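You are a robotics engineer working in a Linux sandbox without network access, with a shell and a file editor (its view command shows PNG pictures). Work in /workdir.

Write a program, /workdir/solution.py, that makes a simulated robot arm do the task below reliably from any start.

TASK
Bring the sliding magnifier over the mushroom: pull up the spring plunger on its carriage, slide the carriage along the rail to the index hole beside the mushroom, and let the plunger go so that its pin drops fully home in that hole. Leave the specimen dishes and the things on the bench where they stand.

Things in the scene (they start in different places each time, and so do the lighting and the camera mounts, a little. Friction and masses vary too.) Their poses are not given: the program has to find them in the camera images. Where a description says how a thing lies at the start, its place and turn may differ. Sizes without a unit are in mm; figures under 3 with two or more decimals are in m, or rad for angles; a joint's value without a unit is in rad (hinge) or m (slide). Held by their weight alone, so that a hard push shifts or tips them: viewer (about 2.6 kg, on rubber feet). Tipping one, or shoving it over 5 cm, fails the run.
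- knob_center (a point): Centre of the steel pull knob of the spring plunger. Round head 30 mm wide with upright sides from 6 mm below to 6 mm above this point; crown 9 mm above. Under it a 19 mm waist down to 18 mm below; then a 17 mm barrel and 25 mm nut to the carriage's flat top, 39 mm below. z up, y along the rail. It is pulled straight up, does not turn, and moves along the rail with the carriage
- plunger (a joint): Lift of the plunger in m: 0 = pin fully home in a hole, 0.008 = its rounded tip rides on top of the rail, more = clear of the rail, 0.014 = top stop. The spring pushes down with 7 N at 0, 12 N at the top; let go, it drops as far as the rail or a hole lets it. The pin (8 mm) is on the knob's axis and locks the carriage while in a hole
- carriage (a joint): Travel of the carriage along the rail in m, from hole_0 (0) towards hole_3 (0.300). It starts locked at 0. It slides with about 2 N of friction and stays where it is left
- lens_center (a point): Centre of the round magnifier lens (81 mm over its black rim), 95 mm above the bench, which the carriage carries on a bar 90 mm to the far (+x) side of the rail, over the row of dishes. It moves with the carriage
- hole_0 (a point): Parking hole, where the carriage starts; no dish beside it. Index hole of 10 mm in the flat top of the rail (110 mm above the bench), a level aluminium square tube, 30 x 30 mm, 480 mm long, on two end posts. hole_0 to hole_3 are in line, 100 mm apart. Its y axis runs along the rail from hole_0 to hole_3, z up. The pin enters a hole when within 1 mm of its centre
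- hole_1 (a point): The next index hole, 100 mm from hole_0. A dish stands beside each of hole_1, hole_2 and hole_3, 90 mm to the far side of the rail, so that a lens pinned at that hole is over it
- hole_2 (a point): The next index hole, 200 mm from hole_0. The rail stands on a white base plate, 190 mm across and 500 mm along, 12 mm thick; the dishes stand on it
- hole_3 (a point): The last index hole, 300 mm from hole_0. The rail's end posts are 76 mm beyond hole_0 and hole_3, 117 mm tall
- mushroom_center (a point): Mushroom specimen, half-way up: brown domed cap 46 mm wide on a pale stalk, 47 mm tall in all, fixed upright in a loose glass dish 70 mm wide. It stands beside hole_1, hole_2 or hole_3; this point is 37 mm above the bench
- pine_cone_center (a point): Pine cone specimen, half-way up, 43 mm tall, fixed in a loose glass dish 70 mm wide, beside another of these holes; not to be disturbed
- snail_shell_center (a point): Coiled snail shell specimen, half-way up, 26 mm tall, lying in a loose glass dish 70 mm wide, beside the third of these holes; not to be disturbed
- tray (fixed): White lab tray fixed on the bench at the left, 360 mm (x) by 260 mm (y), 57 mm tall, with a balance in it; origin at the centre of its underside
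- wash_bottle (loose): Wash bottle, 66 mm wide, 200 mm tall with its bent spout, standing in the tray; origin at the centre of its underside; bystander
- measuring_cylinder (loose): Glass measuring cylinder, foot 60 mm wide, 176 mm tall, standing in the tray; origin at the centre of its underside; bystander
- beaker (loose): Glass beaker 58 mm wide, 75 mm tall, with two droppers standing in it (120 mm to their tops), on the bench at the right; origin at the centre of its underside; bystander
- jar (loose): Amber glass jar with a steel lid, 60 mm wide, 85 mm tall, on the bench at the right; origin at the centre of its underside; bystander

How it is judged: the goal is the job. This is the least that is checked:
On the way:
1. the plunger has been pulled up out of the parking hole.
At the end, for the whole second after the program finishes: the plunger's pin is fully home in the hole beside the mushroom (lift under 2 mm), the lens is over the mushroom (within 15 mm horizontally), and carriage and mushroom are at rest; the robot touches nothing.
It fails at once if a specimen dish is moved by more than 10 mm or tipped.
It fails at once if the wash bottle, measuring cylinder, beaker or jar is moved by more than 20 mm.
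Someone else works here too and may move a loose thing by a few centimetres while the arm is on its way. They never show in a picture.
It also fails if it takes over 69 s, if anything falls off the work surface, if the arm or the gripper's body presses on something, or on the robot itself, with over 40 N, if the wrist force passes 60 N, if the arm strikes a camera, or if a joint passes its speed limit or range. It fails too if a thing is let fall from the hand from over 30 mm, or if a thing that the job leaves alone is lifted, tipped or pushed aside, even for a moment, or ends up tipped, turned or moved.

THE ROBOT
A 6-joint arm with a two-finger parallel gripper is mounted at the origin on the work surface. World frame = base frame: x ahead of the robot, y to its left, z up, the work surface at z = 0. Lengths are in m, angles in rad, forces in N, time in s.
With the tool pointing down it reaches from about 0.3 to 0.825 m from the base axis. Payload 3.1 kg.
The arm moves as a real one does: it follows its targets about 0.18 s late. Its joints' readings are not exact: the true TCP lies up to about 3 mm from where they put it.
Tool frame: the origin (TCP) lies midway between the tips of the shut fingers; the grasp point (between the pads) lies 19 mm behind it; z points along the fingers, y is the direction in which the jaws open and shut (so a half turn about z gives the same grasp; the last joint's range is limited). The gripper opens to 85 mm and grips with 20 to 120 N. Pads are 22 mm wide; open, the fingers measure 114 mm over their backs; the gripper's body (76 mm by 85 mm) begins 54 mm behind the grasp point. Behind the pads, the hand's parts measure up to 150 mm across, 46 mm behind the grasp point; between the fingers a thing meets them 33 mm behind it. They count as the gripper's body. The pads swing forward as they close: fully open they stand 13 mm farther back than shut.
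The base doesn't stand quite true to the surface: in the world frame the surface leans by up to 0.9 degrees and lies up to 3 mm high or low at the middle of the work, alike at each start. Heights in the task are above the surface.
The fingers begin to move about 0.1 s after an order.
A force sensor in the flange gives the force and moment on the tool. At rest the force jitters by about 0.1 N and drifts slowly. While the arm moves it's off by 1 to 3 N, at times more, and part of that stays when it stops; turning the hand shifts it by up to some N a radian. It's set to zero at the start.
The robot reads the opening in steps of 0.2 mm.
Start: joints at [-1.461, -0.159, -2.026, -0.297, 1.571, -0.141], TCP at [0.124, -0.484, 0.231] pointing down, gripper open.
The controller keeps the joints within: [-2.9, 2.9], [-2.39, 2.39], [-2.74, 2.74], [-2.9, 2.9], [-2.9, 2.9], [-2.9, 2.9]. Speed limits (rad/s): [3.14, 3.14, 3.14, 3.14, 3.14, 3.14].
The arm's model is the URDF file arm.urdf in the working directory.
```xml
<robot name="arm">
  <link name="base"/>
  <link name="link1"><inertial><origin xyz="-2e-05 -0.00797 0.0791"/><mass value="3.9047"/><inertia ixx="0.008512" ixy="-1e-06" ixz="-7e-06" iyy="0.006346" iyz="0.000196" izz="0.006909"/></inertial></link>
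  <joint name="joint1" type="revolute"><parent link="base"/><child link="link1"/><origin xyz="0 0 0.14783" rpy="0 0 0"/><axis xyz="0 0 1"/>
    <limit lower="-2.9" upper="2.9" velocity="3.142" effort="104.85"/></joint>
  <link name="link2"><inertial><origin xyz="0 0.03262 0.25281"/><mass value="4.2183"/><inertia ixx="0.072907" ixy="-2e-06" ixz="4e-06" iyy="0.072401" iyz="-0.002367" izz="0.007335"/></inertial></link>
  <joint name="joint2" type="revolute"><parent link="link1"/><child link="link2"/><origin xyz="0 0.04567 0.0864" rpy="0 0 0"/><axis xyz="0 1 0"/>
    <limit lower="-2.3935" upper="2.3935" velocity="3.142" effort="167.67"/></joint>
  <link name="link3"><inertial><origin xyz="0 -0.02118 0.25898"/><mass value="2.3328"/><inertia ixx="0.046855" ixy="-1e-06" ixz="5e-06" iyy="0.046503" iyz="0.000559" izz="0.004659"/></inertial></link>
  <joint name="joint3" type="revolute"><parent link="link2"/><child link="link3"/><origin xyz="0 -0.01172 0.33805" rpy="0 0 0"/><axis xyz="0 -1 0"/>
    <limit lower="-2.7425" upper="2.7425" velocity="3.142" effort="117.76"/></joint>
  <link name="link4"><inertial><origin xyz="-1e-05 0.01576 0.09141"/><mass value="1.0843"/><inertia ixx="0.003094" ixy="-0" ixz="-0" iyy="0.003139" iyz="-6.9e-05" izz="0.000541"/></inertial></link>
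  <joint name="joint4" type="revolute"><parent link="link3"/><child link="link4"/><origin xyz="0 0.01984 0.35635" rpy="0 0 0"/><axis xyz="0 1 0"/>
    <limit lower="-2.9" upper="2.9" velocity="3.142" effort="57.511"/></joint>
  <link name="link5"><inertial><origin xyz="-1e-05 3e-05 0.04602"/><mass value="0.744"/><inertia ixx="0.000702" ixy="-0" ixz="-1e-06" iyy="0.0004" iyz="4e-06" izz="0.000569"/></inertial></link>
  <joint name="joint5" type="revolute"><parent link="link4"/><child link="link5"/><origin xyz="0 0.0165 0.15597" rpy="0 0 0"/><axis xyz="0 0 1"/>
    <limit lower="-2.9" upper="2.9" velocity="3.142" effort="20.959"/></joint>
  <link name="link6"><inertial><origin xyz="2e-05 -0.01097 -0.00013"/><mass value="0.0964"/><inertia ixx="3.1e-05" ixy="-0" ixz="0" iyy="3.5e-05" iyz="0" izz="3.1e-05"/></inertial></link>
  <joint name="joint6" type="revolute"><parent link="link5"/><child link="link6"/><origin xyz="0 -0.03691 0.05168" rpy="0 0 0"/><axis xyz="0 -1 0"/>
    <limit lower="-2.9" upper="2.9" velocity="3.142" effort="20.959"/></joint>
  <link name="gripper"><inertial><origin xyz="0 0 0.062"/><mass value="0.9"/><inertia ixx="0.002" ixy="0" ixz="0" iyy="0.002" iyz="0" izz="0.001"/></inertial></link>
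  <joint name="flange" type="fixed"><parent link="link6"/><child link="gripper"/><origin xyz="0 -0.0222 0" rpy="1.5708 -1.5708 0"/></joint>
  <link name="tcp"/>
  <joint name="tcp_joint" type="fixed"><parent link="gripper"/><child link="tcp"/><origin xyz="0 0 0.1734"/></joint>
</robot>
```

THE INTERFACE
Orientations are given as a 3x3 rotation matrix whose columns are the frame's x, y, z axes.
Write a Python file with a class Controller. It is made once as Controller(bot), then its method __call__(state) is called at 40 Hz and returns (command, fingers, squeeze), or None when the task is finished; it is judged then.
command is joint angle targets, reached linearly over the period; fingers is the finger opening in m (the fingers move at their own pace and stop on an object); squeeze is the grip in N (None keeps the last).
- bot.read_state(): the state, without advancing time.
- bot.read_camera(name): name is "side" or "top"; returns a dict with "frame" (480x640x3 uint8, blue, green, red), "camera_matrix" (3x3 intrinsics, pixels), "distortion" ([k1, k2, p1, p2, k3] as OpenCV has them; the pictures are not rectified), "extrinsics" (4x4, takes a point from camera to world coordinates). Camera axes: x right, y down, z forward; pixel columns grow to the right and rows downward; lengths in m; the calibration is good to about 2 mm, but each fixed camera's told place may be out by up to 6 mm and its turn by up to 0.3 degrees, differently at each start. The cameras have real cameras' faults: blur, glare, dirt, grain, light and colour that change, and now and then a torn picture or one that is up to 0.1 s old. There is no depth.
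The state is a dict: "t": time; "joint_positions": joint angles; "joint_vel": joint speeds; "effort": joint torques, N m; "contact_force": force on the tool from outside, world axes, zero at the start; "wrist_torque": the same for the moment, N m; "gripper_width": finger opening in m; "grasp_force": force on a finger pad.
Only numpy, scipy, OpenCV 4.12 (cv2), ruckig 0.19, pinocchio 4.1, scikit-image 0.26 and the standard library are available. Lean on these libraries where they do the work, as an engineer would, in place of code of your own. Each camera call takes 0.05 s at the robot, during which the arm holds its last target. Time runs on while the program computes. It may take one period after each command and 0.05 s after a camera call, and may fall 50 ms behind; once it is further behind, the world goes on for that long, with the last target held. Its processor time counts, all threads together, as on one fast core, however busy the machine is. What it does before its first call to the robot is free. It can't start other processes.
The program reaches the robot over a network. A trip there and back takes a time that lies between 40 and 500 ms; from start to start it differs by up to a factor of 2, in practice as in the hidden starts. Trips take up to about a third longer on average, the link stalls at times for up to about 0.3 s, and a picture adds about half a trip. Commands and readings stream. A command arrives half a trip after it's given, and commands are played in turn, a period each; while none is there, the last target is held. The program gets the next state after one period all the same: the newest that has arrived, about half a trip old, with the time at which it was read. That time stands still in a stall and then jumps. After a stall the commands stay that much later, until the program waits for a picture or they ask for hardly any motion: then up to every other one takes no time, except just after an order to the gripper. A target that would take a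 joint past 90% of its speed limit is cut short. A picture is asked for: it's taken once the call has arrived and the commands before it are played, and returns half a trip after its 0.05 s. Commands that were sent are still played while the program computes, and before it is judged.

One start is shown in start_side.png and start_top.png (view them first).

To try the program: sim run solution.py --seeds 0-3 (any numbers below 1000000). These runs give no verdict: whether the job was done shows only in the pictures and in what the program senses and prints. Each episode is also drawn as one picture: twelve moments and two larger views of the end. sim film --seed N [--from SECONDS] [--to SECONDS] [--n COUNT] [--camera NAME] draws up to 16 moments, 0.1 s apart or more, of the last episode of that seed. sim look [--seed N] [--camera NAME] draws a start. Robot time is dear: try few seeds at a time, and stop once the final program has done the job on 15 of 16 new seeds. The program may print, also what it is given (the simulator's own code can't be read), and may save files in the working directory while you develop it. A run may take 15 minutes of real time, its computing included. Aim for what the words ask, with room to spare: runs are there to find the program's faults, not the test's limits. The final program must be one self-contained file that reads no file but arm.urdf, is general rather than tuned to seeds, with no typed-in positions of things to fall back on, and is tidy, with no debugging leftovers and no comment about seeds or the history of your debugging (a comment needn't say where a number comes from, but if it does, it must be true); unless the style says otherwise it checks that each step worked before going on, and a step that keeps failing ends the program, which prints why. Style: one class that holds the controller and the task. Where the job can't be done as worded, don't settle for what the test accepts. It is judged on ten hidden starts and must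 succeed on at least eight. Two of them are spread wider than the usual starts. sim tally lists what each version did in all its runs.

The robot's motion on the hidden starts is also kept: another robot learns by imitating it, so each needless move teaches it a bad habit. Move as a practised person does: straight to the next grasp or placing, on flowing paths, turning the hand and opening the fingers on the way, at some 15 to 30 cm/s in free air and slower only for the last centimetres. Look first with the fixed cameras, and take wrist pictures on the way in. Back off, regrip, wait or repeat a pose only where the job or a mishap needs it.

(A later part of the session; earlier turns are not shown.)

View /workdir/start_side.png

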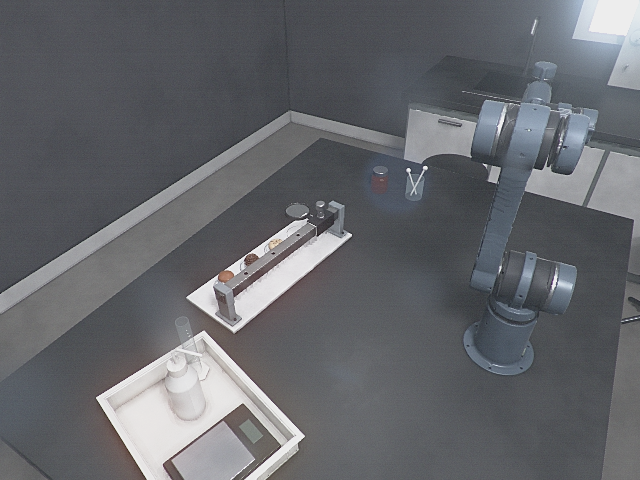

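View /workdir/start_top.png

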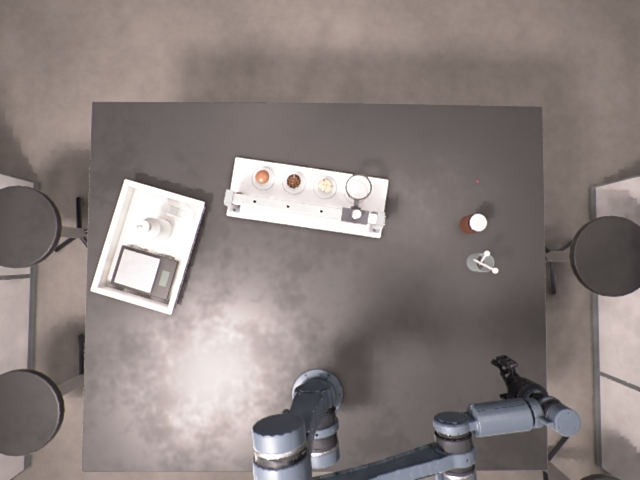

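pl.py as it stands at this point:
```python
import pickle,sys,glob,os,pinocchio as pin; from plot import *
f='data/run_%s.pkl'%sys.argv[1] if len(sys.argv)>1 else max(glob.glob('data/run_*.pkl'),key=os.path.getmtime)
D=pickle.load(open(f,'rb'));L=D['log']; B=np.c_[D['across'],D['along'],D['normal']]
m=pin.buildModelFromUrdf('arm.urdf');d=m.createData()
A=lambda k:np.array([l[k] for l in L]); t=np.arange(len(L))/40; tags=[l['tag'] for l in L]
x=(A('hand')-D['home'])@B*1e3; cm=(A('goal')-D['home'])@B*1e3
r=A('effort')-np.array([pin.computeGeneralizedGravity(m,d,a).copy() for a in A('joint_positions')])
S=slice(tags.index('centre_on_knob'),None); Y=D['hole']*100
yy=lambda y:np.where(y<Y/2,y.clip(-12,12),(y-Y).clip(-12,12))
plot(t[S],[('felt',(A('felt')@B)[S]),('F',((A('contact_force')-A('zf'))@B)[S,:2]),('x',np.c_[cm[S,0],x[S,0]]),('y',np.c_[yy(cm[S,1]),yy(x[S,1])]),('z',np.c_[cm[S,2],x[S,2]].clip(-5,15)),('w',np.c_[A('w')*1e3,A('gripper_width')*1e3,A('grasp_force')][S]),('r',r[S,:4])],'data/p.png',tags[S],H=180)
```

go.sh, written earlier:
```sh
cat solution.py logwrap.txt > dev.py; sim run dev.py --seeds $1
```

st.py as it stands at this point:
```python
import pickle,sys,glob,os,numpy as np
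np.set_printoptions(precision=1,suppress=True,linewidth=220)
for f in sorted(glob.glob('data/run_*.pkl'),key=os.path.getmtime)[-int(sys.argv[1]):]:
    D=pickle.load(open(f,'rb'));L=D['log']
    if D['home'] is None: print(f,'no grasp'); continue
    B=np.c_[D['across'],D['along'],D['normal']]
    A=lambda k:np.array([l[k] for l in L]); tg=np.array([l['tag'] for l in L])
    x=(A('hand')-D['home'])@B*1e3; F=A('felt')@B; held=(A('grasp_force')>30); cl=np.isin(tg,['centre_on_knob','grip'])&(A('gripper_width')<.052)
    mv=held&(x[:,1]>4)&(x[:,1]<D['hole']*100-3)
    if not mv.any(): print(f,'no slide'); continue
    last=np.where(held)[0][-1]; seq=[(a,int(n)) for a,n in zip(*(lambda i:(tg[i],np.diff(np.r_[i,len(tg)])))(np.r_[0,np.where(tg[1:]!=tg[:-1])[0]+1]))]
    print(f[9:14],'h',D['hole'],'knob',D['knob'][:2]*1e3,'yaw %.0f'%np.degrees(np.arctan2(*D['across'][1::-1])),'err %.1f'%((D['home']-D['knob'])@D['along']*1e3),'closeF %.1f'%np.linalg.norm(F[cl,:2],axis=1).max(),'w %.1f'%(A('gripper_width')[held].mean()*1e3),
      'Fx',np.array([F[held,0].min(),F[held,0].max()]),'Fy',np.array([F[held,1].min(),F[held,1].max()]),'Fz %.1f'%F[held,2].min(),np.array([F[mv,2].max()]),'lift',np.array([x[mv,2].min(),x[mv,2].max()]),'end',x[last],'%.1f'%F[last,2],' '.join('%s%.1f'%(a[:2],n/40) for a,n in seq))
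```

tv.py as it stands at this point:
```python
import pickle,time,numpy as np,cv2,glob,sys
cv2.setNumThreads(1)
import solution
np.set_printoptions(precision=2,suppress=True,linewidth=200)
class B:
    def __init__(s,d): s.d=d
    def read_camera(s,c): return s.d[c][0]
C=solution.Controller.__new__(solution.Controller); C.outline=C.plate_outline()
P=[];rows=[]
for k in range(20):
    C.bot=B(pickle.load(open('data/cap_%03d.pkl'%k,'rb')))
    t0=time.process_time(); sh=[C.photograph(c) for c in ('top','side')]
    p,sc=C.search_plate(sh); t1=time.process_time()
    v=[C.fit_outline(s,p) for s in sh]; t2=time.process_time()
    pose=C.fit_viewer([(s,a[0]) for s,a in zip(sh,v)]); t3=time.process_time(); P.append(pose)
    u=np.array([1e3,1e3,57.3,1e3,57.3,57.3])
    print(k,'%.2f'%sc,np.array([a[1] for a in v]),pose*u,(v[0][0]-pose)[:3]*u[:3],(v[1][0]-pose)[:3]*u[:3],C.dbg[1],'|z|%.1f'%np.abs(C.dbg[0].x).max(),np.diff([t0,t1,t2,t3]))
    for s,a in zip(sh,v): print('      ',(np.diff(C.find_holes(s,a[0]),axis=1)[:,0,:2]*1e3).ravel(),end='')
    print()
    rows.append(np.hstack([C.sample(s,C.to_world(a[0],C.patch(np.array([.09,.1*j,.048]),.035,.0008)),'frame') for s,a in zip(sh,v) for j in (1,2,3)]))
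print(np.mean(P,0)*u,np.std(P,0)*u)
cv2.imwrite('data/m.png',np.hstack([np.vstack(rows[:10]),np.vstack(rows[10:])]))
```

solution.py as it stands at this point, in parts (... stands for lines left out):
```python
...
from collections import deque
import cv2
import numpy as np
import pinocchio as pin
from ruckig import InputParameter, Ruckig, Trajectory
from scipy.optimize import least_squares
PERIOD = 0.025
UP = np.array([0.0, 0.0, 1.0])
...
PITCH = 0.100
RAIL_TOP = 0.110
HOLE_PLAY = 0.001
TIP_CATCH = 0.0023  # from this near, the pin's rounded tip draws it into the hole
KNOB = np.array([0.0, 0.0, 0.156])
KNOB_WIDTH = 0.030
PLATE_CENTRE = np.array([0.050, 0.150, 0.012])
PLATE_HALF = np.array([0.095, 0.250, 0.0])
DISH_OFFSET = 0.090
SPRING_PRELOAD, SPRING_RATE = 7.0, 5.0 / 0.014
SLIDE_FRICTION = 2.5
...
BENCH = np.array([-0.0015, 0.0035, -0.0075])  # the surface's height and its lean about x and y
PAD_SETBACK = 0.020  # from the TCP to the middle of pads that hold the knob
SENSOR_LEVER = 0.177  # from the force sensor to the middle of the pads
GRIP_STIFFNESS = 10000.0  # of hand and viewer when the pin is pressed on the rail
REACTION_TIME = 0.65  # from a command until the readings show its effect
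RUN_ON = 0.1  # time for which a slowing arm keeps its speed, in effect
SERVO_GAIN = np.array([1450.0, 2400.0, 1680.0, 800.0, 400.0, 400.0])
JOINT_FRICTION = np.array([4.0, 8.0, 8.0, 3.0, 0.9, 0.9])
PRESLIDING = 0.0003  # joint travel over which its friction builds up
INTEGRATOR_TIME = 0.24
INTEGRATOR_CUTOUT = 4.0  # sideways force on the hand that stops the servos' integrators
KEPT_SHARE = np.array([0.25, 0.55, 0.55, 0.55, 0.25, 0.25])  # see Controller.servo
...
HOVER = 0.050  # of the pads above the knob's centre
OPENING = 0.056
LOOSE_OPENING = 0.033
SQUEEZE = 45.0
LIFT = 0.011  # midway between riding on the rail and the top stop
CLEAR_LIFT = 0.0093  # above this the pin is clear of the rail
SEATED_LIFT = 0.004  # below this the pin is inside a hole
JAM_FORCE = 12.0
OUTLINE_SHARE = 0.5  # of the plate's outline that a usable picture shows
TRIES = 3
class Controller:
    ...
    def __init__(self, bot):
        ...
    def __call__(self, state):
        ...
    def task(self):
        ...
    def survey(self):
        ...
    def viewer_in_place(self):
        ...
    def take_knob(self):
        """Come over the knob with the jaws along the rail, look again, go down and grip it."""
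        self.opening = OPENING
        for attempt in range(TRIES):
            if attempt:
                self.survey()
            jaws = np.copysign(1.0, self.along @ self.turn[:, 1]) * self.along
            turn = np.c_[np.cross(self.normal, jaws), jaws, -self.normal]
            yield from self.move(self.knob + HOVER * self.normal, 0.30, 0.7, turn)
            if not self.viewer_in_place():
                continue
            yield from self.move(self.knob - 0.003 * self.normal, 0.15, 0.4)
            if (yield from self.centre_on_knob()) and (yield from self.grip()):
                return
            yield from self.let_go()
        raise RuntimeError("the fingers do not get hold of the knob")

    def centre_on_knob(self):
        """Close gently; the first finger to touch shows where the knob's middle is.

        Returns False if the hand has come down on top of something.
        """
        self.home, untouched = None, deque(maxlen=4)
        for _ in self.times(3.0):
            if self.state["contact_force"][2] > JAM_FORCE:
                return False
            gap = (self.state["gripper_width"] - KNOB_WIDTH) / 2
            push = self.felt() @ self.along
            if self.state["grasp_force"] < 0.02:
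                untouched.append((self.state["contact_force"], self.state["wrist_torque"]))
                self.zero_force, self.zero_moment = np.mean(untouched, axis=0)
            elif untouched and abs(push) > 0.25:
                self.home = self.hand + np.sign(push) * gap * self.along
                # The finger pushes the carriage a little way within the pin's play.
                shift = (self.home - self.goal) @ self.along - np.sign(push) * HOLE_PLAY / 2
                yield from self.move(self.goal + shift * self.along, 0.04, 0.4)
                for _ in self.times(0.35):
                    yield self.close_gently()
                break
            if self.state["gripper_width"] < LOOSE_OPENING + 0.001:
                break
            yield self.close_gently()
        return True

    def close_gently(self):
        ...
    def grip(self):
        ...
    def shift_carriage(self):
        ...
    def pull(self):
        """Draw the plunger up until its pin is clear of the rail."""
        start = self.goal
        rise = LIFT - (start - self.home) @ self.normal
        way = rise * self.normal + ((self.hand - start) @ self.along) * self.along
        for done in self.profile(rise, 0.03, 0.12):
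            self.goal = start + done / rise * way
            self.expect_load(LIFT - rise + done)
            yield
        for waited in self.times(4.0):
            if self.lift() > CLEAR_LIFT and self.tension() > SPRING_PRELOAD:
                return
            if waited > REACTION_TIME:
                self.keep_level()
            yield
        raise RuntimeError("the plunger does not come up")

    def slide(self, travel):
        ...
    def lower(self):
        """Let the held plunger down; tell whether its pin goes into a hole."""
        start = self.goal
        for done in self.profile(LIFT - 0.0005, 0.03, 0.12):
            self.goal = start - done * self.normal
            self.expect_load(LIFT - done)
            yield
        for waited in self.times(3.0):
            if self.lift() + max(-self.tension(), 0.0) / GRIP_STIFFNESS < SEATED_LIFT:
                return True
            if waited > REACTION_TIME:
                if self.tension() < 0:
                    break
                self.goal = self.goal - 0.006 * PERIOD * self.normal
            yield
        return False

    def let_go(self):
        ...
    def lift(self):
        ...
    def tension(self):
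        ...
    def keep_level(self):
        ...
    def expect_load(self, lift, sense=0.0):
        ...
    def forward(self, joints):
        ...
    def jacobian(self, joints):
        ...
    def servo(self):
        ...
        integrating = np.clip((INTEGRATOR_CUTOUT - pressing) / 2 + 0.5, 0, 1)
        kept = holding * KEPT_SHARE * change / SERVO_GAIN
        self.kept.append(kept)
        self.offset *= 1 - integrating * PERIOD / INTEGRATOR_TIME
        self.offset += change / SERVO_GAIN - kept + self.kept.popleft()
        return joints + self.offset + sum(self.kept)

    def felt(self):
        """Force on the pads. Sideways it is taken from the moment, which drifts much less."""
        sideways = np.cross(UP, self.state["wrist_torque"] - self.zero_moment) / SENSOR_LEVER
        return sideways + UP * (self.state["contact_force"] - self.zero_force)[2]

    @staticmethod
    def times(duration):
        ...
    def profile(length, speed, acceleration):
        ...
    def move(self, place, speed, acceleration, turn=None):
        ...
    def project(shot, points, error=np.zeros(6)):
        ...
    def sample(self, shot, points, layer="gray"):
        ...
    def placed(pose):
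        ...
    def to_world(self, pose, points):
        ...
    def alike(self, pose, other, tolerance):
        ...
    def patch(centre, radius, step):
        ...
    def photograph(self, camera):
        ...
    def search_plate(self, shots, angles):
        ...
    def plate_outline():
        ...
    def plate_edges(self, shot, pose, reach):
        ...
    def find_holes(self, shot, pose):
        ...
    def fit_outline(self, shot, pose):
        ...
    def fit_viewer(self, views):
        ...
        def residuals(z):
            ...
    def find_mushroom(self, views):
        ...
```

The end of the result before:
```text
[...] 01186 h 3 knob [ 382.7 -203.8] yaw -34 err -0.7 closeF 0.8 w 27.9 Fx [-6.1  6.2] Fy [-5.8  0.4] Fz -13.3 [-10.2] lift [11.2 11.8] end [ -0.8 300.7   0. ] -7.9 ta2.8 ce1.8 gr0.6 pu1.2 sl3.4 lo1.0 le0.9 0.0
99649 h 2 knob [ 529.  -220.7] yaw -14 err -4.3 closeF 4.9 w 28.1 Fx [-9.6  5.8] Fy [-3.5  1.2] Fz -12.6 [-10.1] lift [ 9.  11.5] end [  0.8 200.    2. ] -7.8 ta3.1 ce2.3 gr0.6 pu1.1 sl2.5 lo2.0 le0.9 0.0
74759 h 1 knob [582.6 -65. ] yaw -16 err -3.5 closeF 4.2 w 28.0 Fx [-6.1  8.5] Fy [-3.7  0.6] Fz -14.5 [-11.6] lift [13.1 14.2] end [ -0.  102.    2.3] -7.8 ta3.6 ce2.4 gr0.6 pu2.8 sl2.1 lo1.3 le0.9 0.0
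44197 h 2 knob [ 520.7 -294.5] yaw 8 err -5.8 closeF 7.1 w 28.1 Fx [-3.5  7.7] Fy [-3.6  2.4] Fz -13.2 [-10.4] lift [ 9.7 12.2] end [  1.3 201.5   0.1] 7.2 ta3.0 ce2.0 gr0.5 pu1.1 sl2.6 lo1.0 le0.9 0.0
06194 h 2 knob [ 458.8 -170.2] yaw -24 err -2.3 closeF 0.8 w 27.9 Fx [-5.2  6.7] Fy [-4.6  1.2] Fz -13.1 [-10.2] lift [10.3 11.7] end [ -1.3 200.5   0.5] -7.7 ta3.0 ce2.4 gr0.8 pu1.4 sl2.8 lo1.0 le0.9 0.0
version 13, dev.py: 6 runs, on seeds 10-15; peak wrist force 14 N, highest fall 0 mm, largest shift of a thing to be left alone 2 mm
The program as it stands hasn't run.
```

```bash
cd /workdir; python pl.py 74759
```

View /workdir/data/p.png

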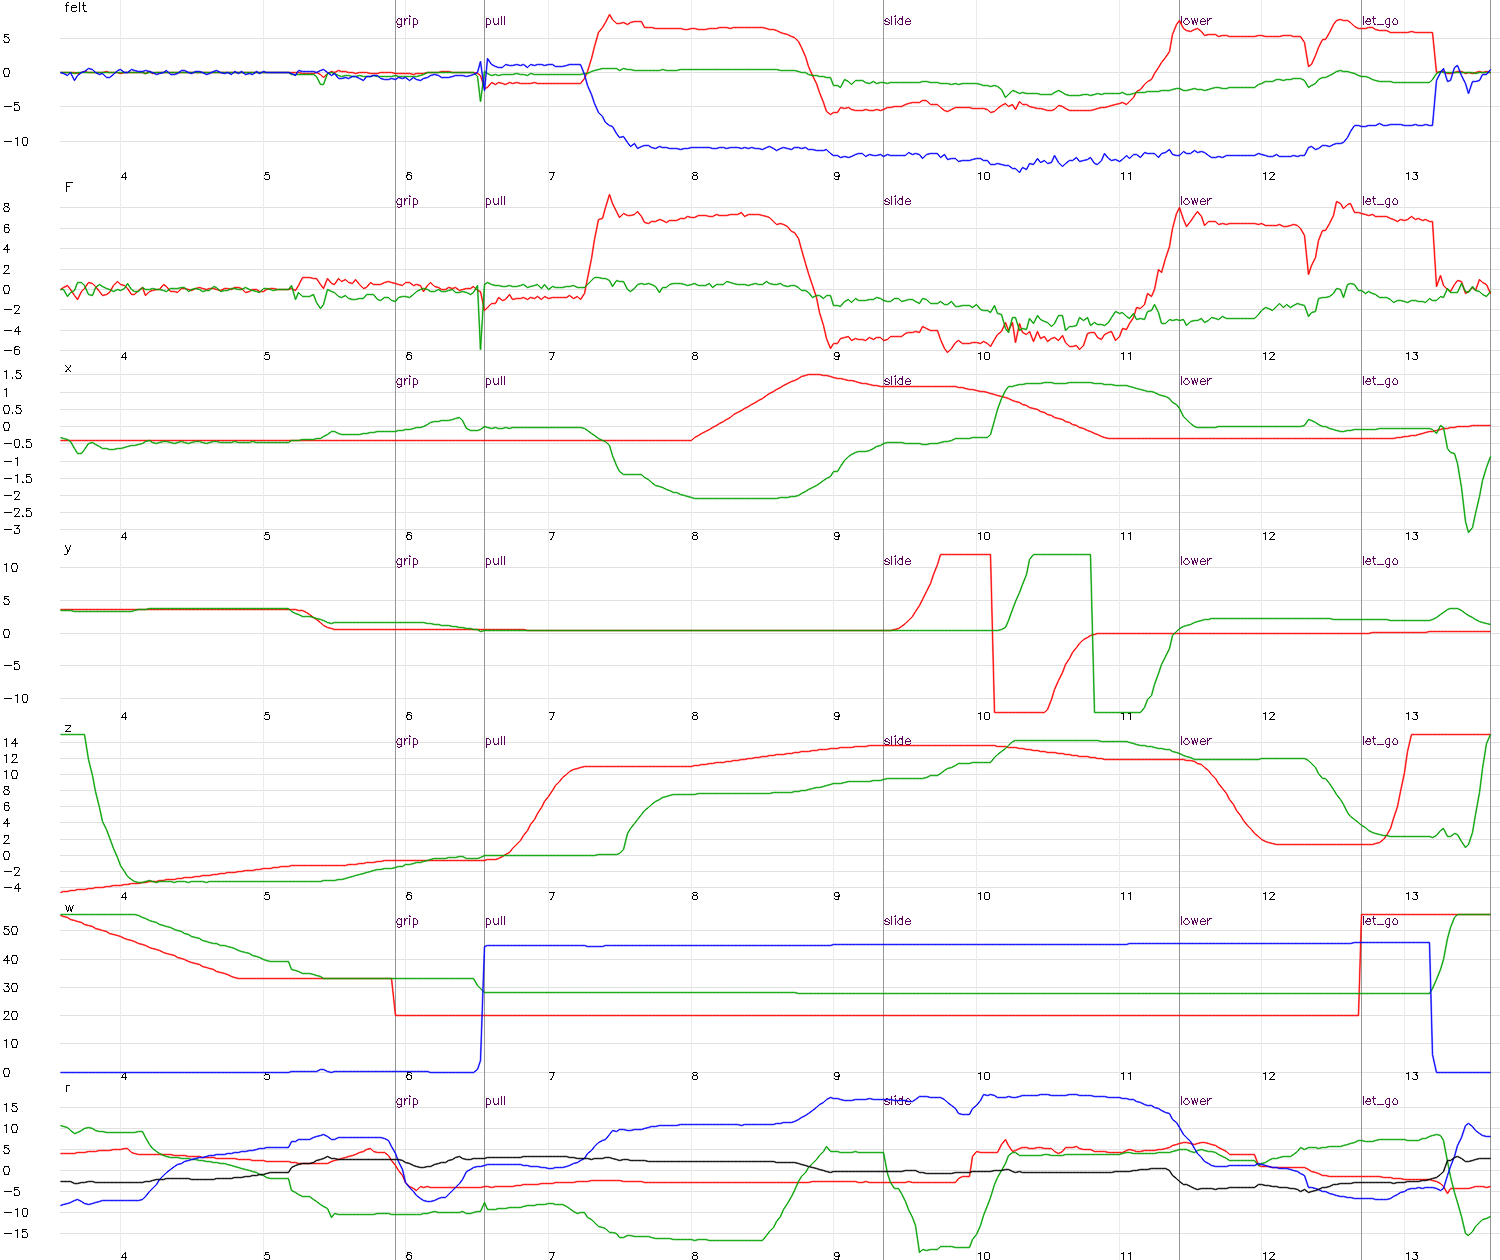

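```bash
cd /workdir; python - <<'E'
s=open('solution.py').read()
def rep(a,b):
    global s
    assert s.count(a)==1,a
    s=s.replace(a,b)
rep('''clear of the rail."""
        start = self.goal
''','''clear of the rail."""
        self.read_torques()
        start = self.goal
''')
rep('''    def felt(self):''','''    def read_torques(self):
        """Set the friction model from the torques of the arm at rest."""
        joints = np.asarray(self.state["joint_positions"])
        self.torque = self.state["effort"] - pin.computeGeneralizedGravity(self.model, self.data, joints)
        friction = self.torque + self.jacobian(joints)[:3].T @ self.felt()
        self.slip = np.clip(friction / JOINT_FRICTION, -1, 1)

    def felt(self):''')
open('solution.py','w').write(s)
E
bash go.sh 13,16-19 | grep -v -e drawn -e printed; python st.py 5; sim tally | tail -2
cat > faultB.txt <<'E'
_B2=Controller
class Controller(_B2):
    n=0
    def survey(self):
        super().survey(); self.n+=1; print('survey',self.knob)
        if self.n==1: self.knob=self.knob-.035*self.across
    def slide(self,travel):
        print('slide to',travel); yield from super().slide(travel+.007)
E
cat solution.py logwrap.txt faultB.txt > fault.py; sim run fault.py --seeds 12; python st.py 1; python pl.py; sim tally | tail -2
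```

View /workdir/data/p.png

```text
seed 13: ran (16.3 s, 0.08 s of it while the program computed)
  peaks (forces smoothed over 0.04 s; joint_speed as a share of its limit): {'wrist_N': 13.65, 'joint_speed': 0.22}
    The pin is in hole_1, beside the mushroom.
    net shift top [-0.1  0.  -0.1  0. ]
    net shift side [ 0.   0.4 -0.2  0.4]
    log 74759
seed 16: ran (15.12 s, 0.07 s of it while the program computed)
  peaks (forces smoothed over 0.04 s; joint_speed as a share of its limit): {'wrist_N': 13.34, 'joint_speed': 0.2}
    The pin is in hole_1, beside the mushroom.
    net shift top [-0.3 -0.1 -0.3 -0.1]
    net shift side [-1.2 -6.9 -1.1 -6.9]
    log 41366
seed 17: ran (16.37 s)
  peaks (forces smoothed over 0.04 s; joint_speed as a share of its limit): {'wrist_N': 13.71, 'joint_speed': 0.21}
    The pin is in hole_3, beside the mushroom.
    net shift top [-0.8  0.9 -0.5  0.8]
    net shift side [-0.6  1.1 -0.4  1.1]
    log 13376
seed 18: ran (15.69 s, 0.06 s of it while the program computed)
  peaks (forces smoothed over 0.04 s; joint_speed as a share of its limit): {'wrist_N': 13.35, 'joint_speed': 0.23}
    The pin is in hole_3, beside the mushroom.
    net shift top [-0.3  0.7 -1.2  1.1]
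    net shift side [-0.3  0.7 -1.4  1.2]
    log 38729
seed 19: ran (15.86 s)
  peaks (forces smoothed over 0.04 s; joint_speed as a share of its limit): {'wrist_N': 13.67, 'joint_speed': 0.26}
    The pin is in hole_1, beside the mushroom.
    net shift top [0.4 0.  0.2 0.1]
    net shift side [0.5 0.4 0.  0.6]
    log 68248
5 run
41366 h 1 knob [ 495.3 -276.1] yaw -8 err 3.2 closeF 2.9 w 27.9 Fx [-6.8  8.4] Fy [-5.1  2.8] Fz -14.1 [-11.8] lift [11. 12.] end [  0.1 100.1  -0. ] -3.6 ta2.9 ce2.1 gr0.5 pu2.2 sl2.0 lo0.9 le0.9 0.0
74759 h 1 knob [582.6 -65. ] yaw -16 err -3.5 closeF 4.2 w 28.0 Fx [-6.   8.4] Fy [-3.3  0.4] Fz -13.4 [-10.3] lift [ 9.9 12.8] end [ -0.3 101.4   0.3] -6.7 ta3.6 ce2.4 gr0.6 pu1.2 sl2.0 lo1.1 le0.9 0.0
38729 h 3 knob [ 434.5 -112.4] yaw -24 err -4.7 closeF 1.4 w 28.1 Fx [-5.7  5.2] Fy [-3.8  3.2] Fz -13.0 [-10.1] lift [10.4 12.7] end [ -1.6 299.7  -0.9] 2.7 ta3.1 ce2.1 gr0.5 pu1.0 sl3.2 lo0.9 le0.9 0.0
13376 h 3 knob [ 403.2 -254.7] yaw -17 err -4.2 closeF 3.5 w 27.9 Fx [-6.   6.8] Fy [-3.2  1.6] Fz -13.7 [-9.9] lift [10.7 12.6] end [  0.4 300.4  -0.4] 3.8 ta2.9 ce2.2 gr0.5 pu1.0 sl3.2 lo0.9 le0.9 0.0
68248 h 1 knob [557.2 -96. ] yaw -25 err -7.2 closeF 4.3 w 28.1 Fx [-6.6  8.4] Fy [-2.2  1.5] Fz -13.3 [-10.7] lift [10.4 12. ] end [  0.3 100.1   0.9] -7.6 ta3.5 ce2.0 gr0.6 pu1.2 sl2.0 lo1.1 le0.9 0.0
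version 14, dev.py: 5 runs, on seeds 13,16-19; peak wrist force 14 N, highest fall 0 mm, largest shift of a thing to be left alone 2 mm
The program as it stands hasn't run.
seed 12: ran (32.57 s)
  peaks (forces smoothed over 0.04 s; joint_speed as a share of its limit): {'wrist_N': 37.42, 'joint_speed': 0.25}
  printed:
    survey [ 0.43622981 -0.11898423  0.15425836]
    survey [ 0.43631081 -0.11883442  0.15431597]
    slide to 0.1
    slide to 0.097
    slide to 0.10300000000000001
    slide to 0.094
    The pin is in hole_1, beside the mushroom.
    net shift top [-0.3  2.2  0.4  2. ]
    net shift side [-0.5  2.2  0.4  2. ]
    log 28889
seed 12 drawn, picture: /workdir/pics/film_51_12.png
1 run
28889 h 1 knob [ 436.3 -118.8] yaw -15 err -5.4 closeF 3.2 w 28.0 Fx [-22.6   7.9] Fy [-4.6  3.2] Fz -25.6 [-9.8] lift [10.4 11.9] end [ -0.5 101.6   0. ] 7.3 ta3.1 ce1.8 gr2.0 le0.9 ta1.6 ce2.1 gr0.6 pu1.1 sl1.9 lo1.4 pu0.9 sl0.9 lo1.4 pu0.9 sl0.7 lo1.4 pu0.9 sl1.0 lo0.9 le0.9 0.0
version 15, fault.py: 1 runs, on seeds 12; peak wrist force 37 N, highest fall 0 mm, largest shift of a thing to be left alone 2 mm
The program as it stands hasn't run.
```

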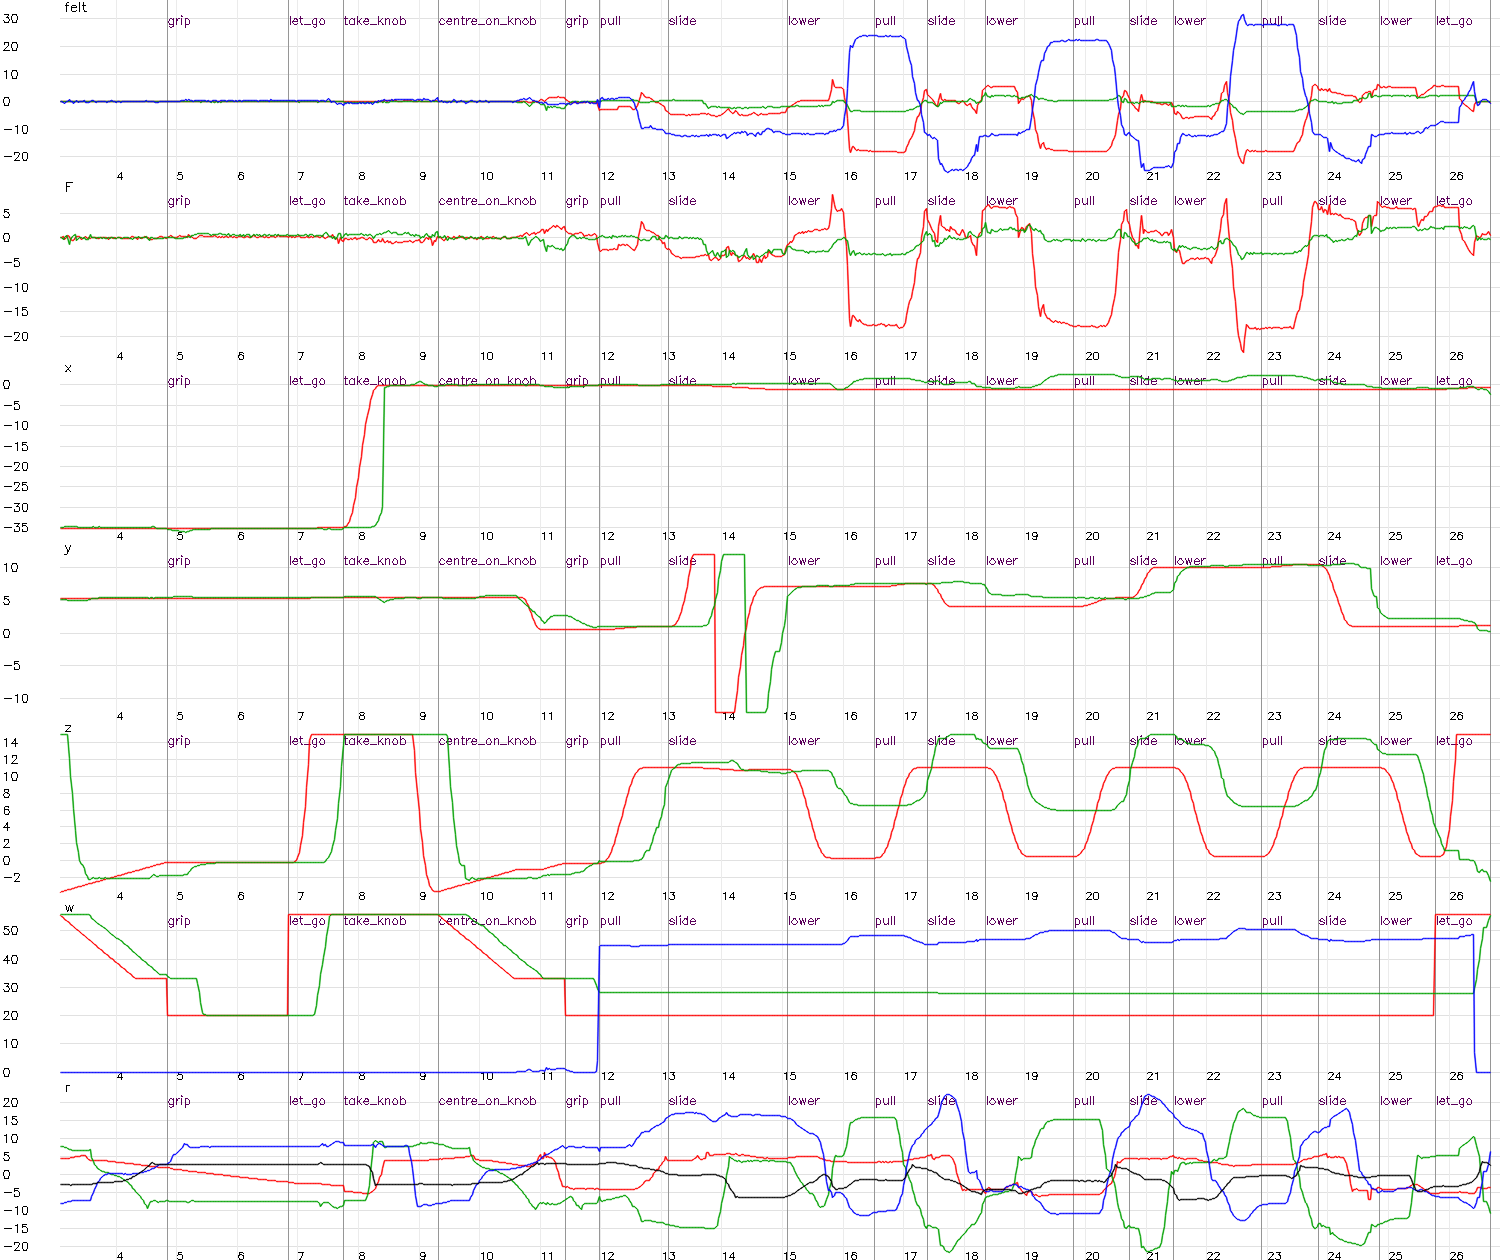

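```bash
cd /workdir; python pl.py 41366; cp data/p.png data/pa.png; python - <<'E'
s=open('solution.py').read()
def rep(a,b):
    global s
    assert s.count(a)==1,a
    s=s.replace(a,b)
rep('''        """Set the friction model from the torques of the arm at rest."""
        joints = np.asarray(self.state["joint_positions"])
        self.torque = self.state["effort"] - pin.computeGeneralizedGravity(self.model, self.data, joints)
        friction = self.torque + self.jacobian(joints)[:3].T @ self.felt()
        self.slip = np.clip(friction / JOINT_FRICTION, -1, 1)
''','''        """Move the goal to the resting hand, and set the friction model from the joints' torques."""
        joints = np.asarray(self.state["joint_positions"])
        self.torque = self.state["effort"] - pin.computeGeneralizedGravity(self.model, self.data, joints)
        friction = self.torque + self.jacobian(joints)[:3].T @ self.felt()
        self.slip = np.clip(friction / JOINT_FRICTION, -1, 1)
        self.torque += SERVO_GAIN * (joints - self.joints)
        self.joints = joints
        self.goal, self.turn = self.forward(joints)
''')
rep('''        self.read_torques()
        start = self.goal
        rise = LIFT - (start - self.home) @ self.normal
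        way = rise * self.normal + ((self.hand - start) @ self.along) * self.along
        for done in self.profile(rise, 0.03, 0.12):
            self.goal = start + done / rise * way
''','''        self.start_from_rest()
        start, rise = self.goal, max(LIFT - self.lift(), 0.001)
        for done in self.profile(rise, 0.03, 0.12):
            self.goal = start + done * self.normal
''')
rep("def read_torques","def start_from_rest")
rep("LIFT - 0.0005, 0.03","LIFT - 0.001, 0.03")
open('solution.py','w').write(s)
E
cat > faultB.txt <<'E'
_B2=Controller
class Controller(_B2):
    def slide(self,travel):
        print('slide to',travel); yield from super().slide(travel+.0055)
E
bash go.sh 13,16 | grep -v -e drawn -e printed; python st.py 2; cat solution.py logwrap.txt faultB.txt > fault.py; sim run fault.py --seeds 12; python st.py 1; python pl.py; sim tally | tail -3
```

View /workdir/data/pa.png

View /workdir/data/p.png

```text
seed 13: ran (16.29 s)
  peaks (forces smoothed over 0.04 s; joint_speed as a share of its limit): {'wrist_N': 13.69, 'joint_speed': 0.22}
    The pin is in hole_1, beside the mushroom.
    net shift top [ 0.1  0.3 -0.1  0.4]
    net shift side [ 0.2  0.7 -0.2  0.8]
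    log 74759
seed 16: ran (15.49 s)
  peaks (forces smoothed over 0.04 s; joint_speed as a share of its limit): {'wrist_N': 13.68, 'joint_speed': 0.2}
    The pin is in hole_1, beside the mushroom.
    net shift top [-0.2 -0.  -0.3 -0. ]
    net shift side [-1.1 -7.  -1.1 -7. ]
    log 41366
2 run
74759 h 1 knob [582.6 -65. ] yaw -16 err -3.4 closeF 2.3 w 27.9 Fx [-6.1  8.1] Fy [-3.7  0.5] Fz -13.9 [-10.5] lift [10.8 13.3] end [ -0.2 101.8   1.1] -5.5 ta3.6 ce2.4 gr0.6 pu1.2 sl2.0 lo1.1 le0.9 0.0
41366 h 1 knob [ 495.3 -276.1] yaw -8 err 3.2 closeF 2.9 w 27.9 Fx [-7.2  7.9] Fy [-2.9  3.1] Fz -13.8 [-11.6] lift [11.5 11.9] end [  0.3 100.1   3. ] -8.3 ta2.9 ce2.1 gr0.5 pu2.4 sl2.0 lo1.1 le0.9 0.0
seed 12: ran (18.64 s)
  peaks (forces smoothed over 0.04 s; joint_speed as a share of its limit): {'wrist_N': 30.37, 'joint_speed': 0.23}
  printed:
    slide to 0.1
    slide to 0.097
    The pin is in hole_1, beside the mushroom.
    net shift top [ 2.7 -0.7  2.2 -0.6]
    net shift side [ 2.8 -0.5  2.5 -0.4]
    log 28889
seed 12 drawn, picture: /workdir/pics/film_54_12.png
1 run
28889 h 1 knob [ 436.2 -119. ] yaw -15 err -5.3 closeF 2.1 w 28.1 Fx [-19.6   8.4] Fy [-4.9  2.2] Fz -13.0 [-10.5] lift [10.3 11.8] end [  2.7 101.    0.8] -6.8 ta3.1 ce2.1 gr0.5 pu1.2 sl2.0 lo1.4 pu1.0 sl0.9 lo1.4 le0.9 0.0
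version 16, dev.py: 2 runs, on seeds 13,16; peak wrist force 14 N, highest fall 0 mm, largest shift of a thing to be left alone 0 mm
version 17, fault.py: 1 runs, on seeds 12; peak wrist force 30 N, highest fall 0 mm, largest shift of a thing to be left alone 3 mm
The program as it stands hasn't run.
```

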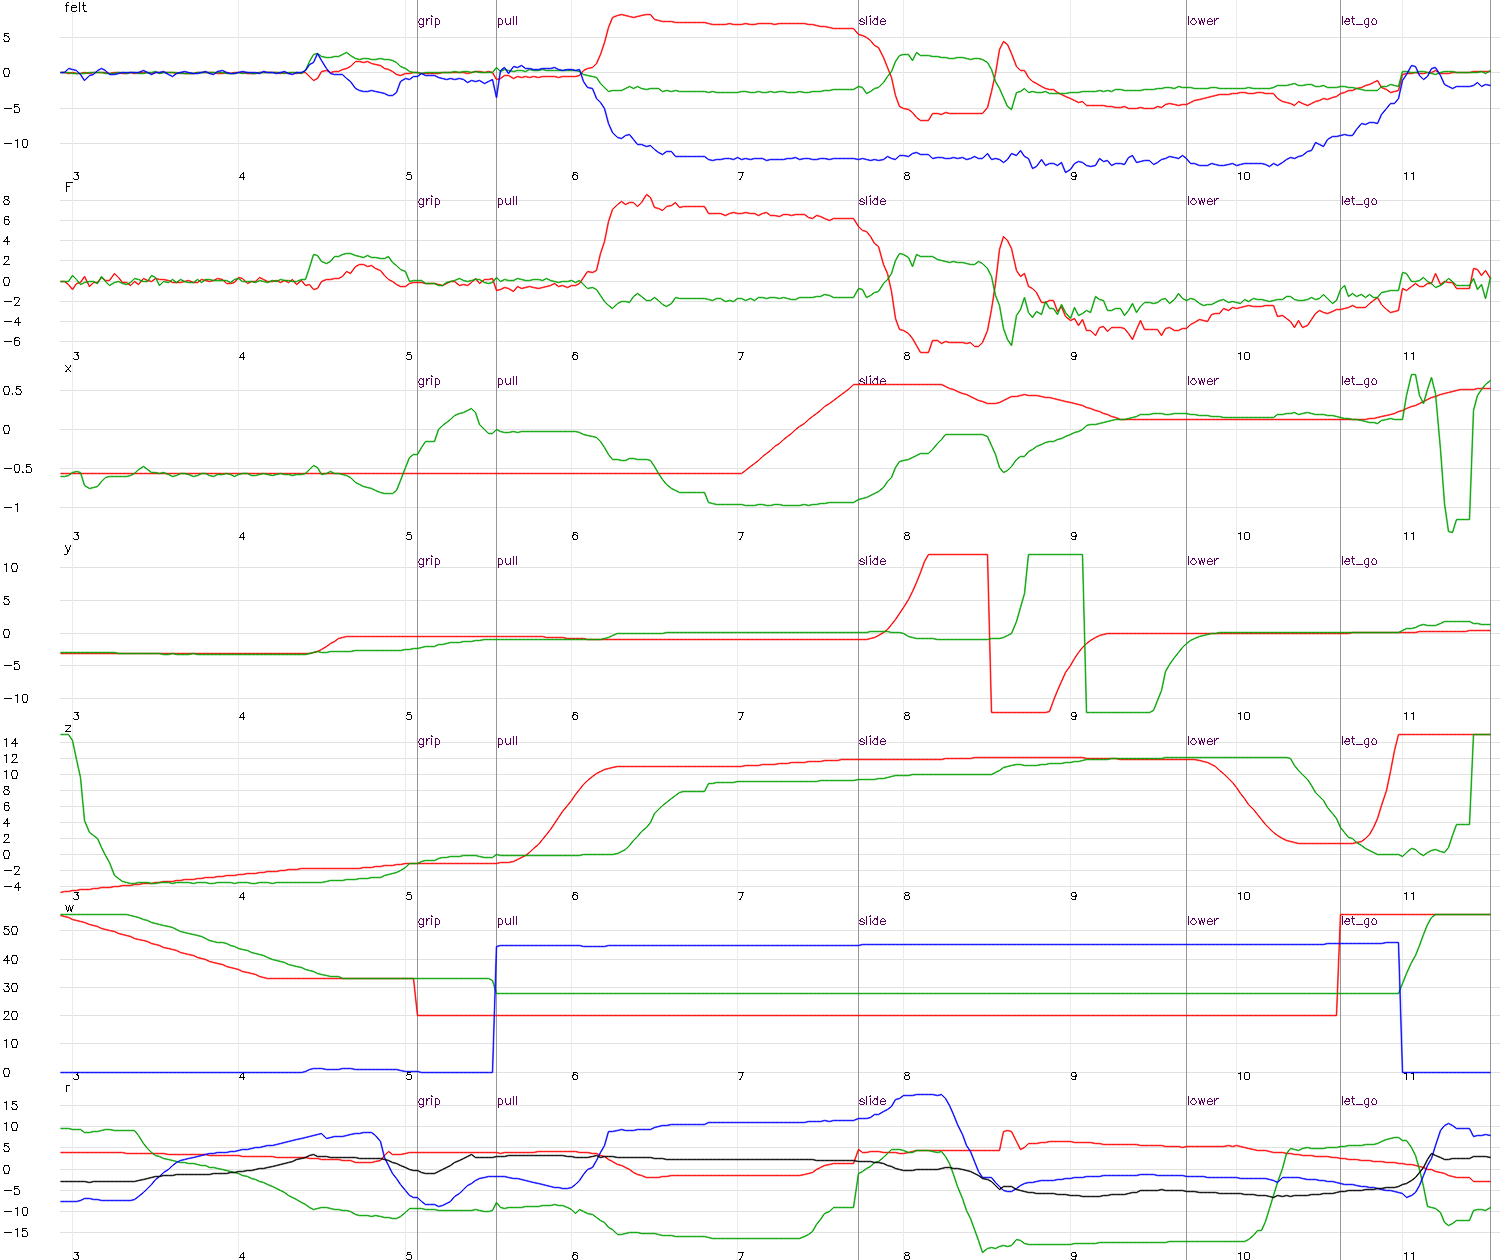

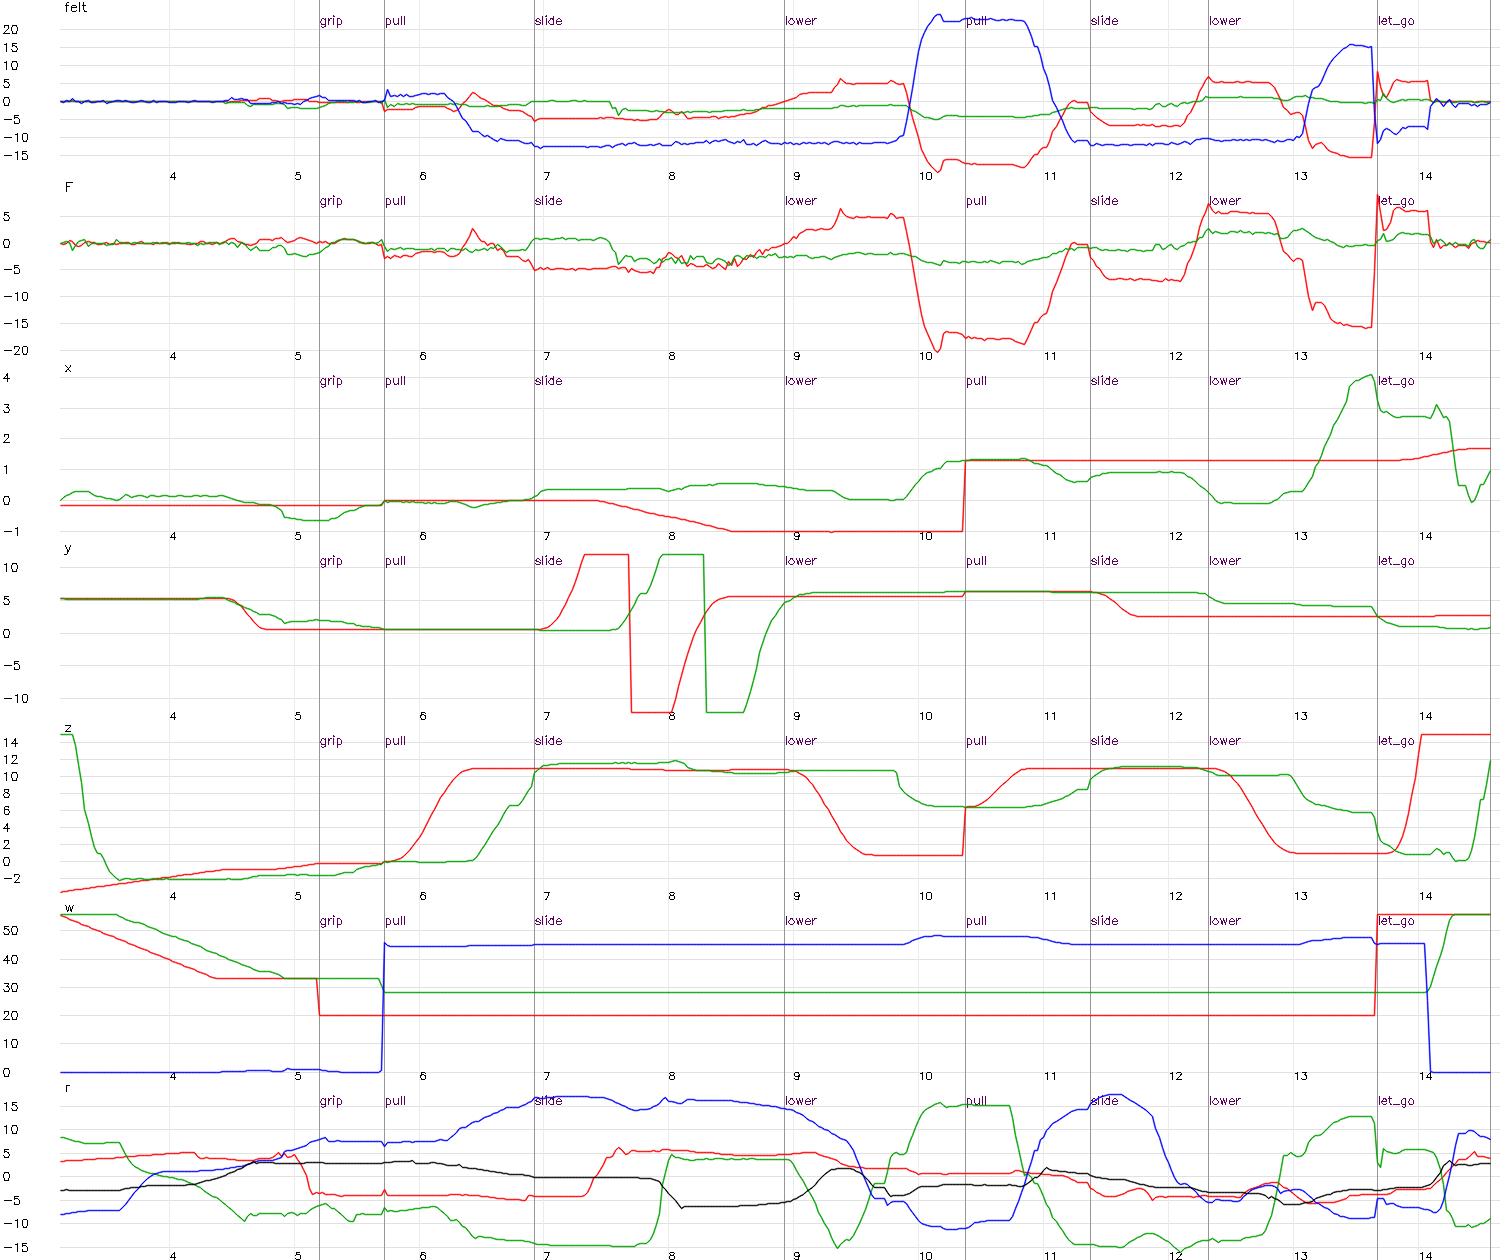

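```bash
cd /workdir; python - <<'E'
s=open('solution.py').read()
def rep(a,b):
    global s
    assert s.count(a)==1,a
    s=s.replace(a,b)
rep('''                yield from self.move(self.goal + shift * self.along, 0.04, 0.4)
''','''                rise = min(0.7 * abs(shift), 0.004)  # as in close_gently
                yield from self.move(self.goal + shift * self.along + rise * self.normal, 0.04, 0.4)
''')
rep("self.knob - 0.003 * self.normal","self.knob - 0.004 * self.normal")
open('solution.py','w').write(s)
E
cat > kh.py <<'E'
exec(open('tv.py').read().split('P=[]')[0])
import os
rows=[]
for f in sorted(glob.glob('data/run_*.pkl'),key=os.path.getmtime)[-10:]:
    D=pickle.load(open(f,'rb')); S=[s for s in D['shots'] if s['camera']=='side']; ims=[]
    if S[-1]['n']<300: continue
    C.bot=B({'side':[S[0]]}); s0=C.photograph('side'); p=C.fit_outline(s0,C.search_plate([s0],range(-50,51,2)))[0]; p=C.fit_viewer([(s0,p)])
    for s,h in ((S[0],0),(S[-1],D['hole'])):
        k=C.to_world(p,solution.KNOB+[0,.1*h,0]); v=k-s['extrinsics'][:3,3]; r=np.cross(v,[0,0,1]); r/=np.linalg.norm(r)
        Z,X=np.meshgrid(np.arange(.04,-.07,-.0004),np.arange(-.03,.03,.0004),indexing='ij')
        im=C.sample(s,k+X[...,None]*r+Z[...,None]*solution.UP,'frame'); im=(255*(im/255.)**.7).astype(np.uint8)
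        for z in (0,.008): cv2.line(im,(0,int((.04-z)/.0004)),(25,int((.04-z)/.0004)),(0,0,255) if z else (0,255,0))
        ims.append(im)
    rows.append(np.hstack(ims+[np.zeros((275,8,3),np.uint8)]))
cv2.imwrite('data/m.png',np.vstack([np.hstack(rows[:5]),np.hstack(rows[5:10])]))
E
python kh.py; bash go.sh 16,9 | grep -v -e drawn -e printed; python st.py 2; sim tally | tail -2
```

View /workdir/data/m.png

```text
seed 16: ran (14.07 s, 0.07 s of it while the program computed)
  peaks (forces smoothed over 0.04 s; joint_speed as a share of its limit): {'wrist_N': 13.42, 'joint_speed': 0.2}
    The pin is in hole_1, beside the mushroom.
    net shift top [-0.3 -0.1 -0.2 -0.1]
    net shift side [-1.2 -6.9 -1.1 -6.9]
    log 41366
seed 9: ran (14.09 s, 0.06 s of it while the program computed)
  peaks (forces smoothed over 0.04 s; joint_speed as a share of its limit): {'wrist_N': 13.23, 'joint_speed': 0.21}
    The pin is in hole_1, beside the mushroom.
    net shift top [-0.3 -0.1 -0.3 -0.1]
    net shift side [-0.3  0.1 -0.2  0.1]
    log 35715
2 run
41366 h 1 knob [ 495.3 -276.1] yaw -8 err 3.2 closeF 3.2 w 27.9 Fx [-10.9   6.9] Fy [-3.6  2.7] Fz -13.3 [-10.6] lift [ 9.4 11.6] end [  0.4 100.2  -0.1] 3.3 ta2.9 ce2.2 gr0.5 pu1.2 sl2.0 lo0.8 le0.9 0.0
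35715 h 1 knob [ 532.  -185.4] yaw 14 err -7.8 closeF 3.0 w 27.9 Fx [-4.5  6.9] Fy [-3.2  2.6] Fz -13.1 [-10.6] lift [ 9.6 11.9] end [  0.3 100.1  -0. ] 6.4 ta3.2 ce1.9 gr0.5 pu1.1 sl1.9 lo0.9 le0.9 0.0
version 18, dev.py: 2 runs, on seeds 9,16; peak wrist force 13 N, highest fall 0 mm, largest shift of a thing to be left alone 0 mm
The program as it stands hasn't run.
```

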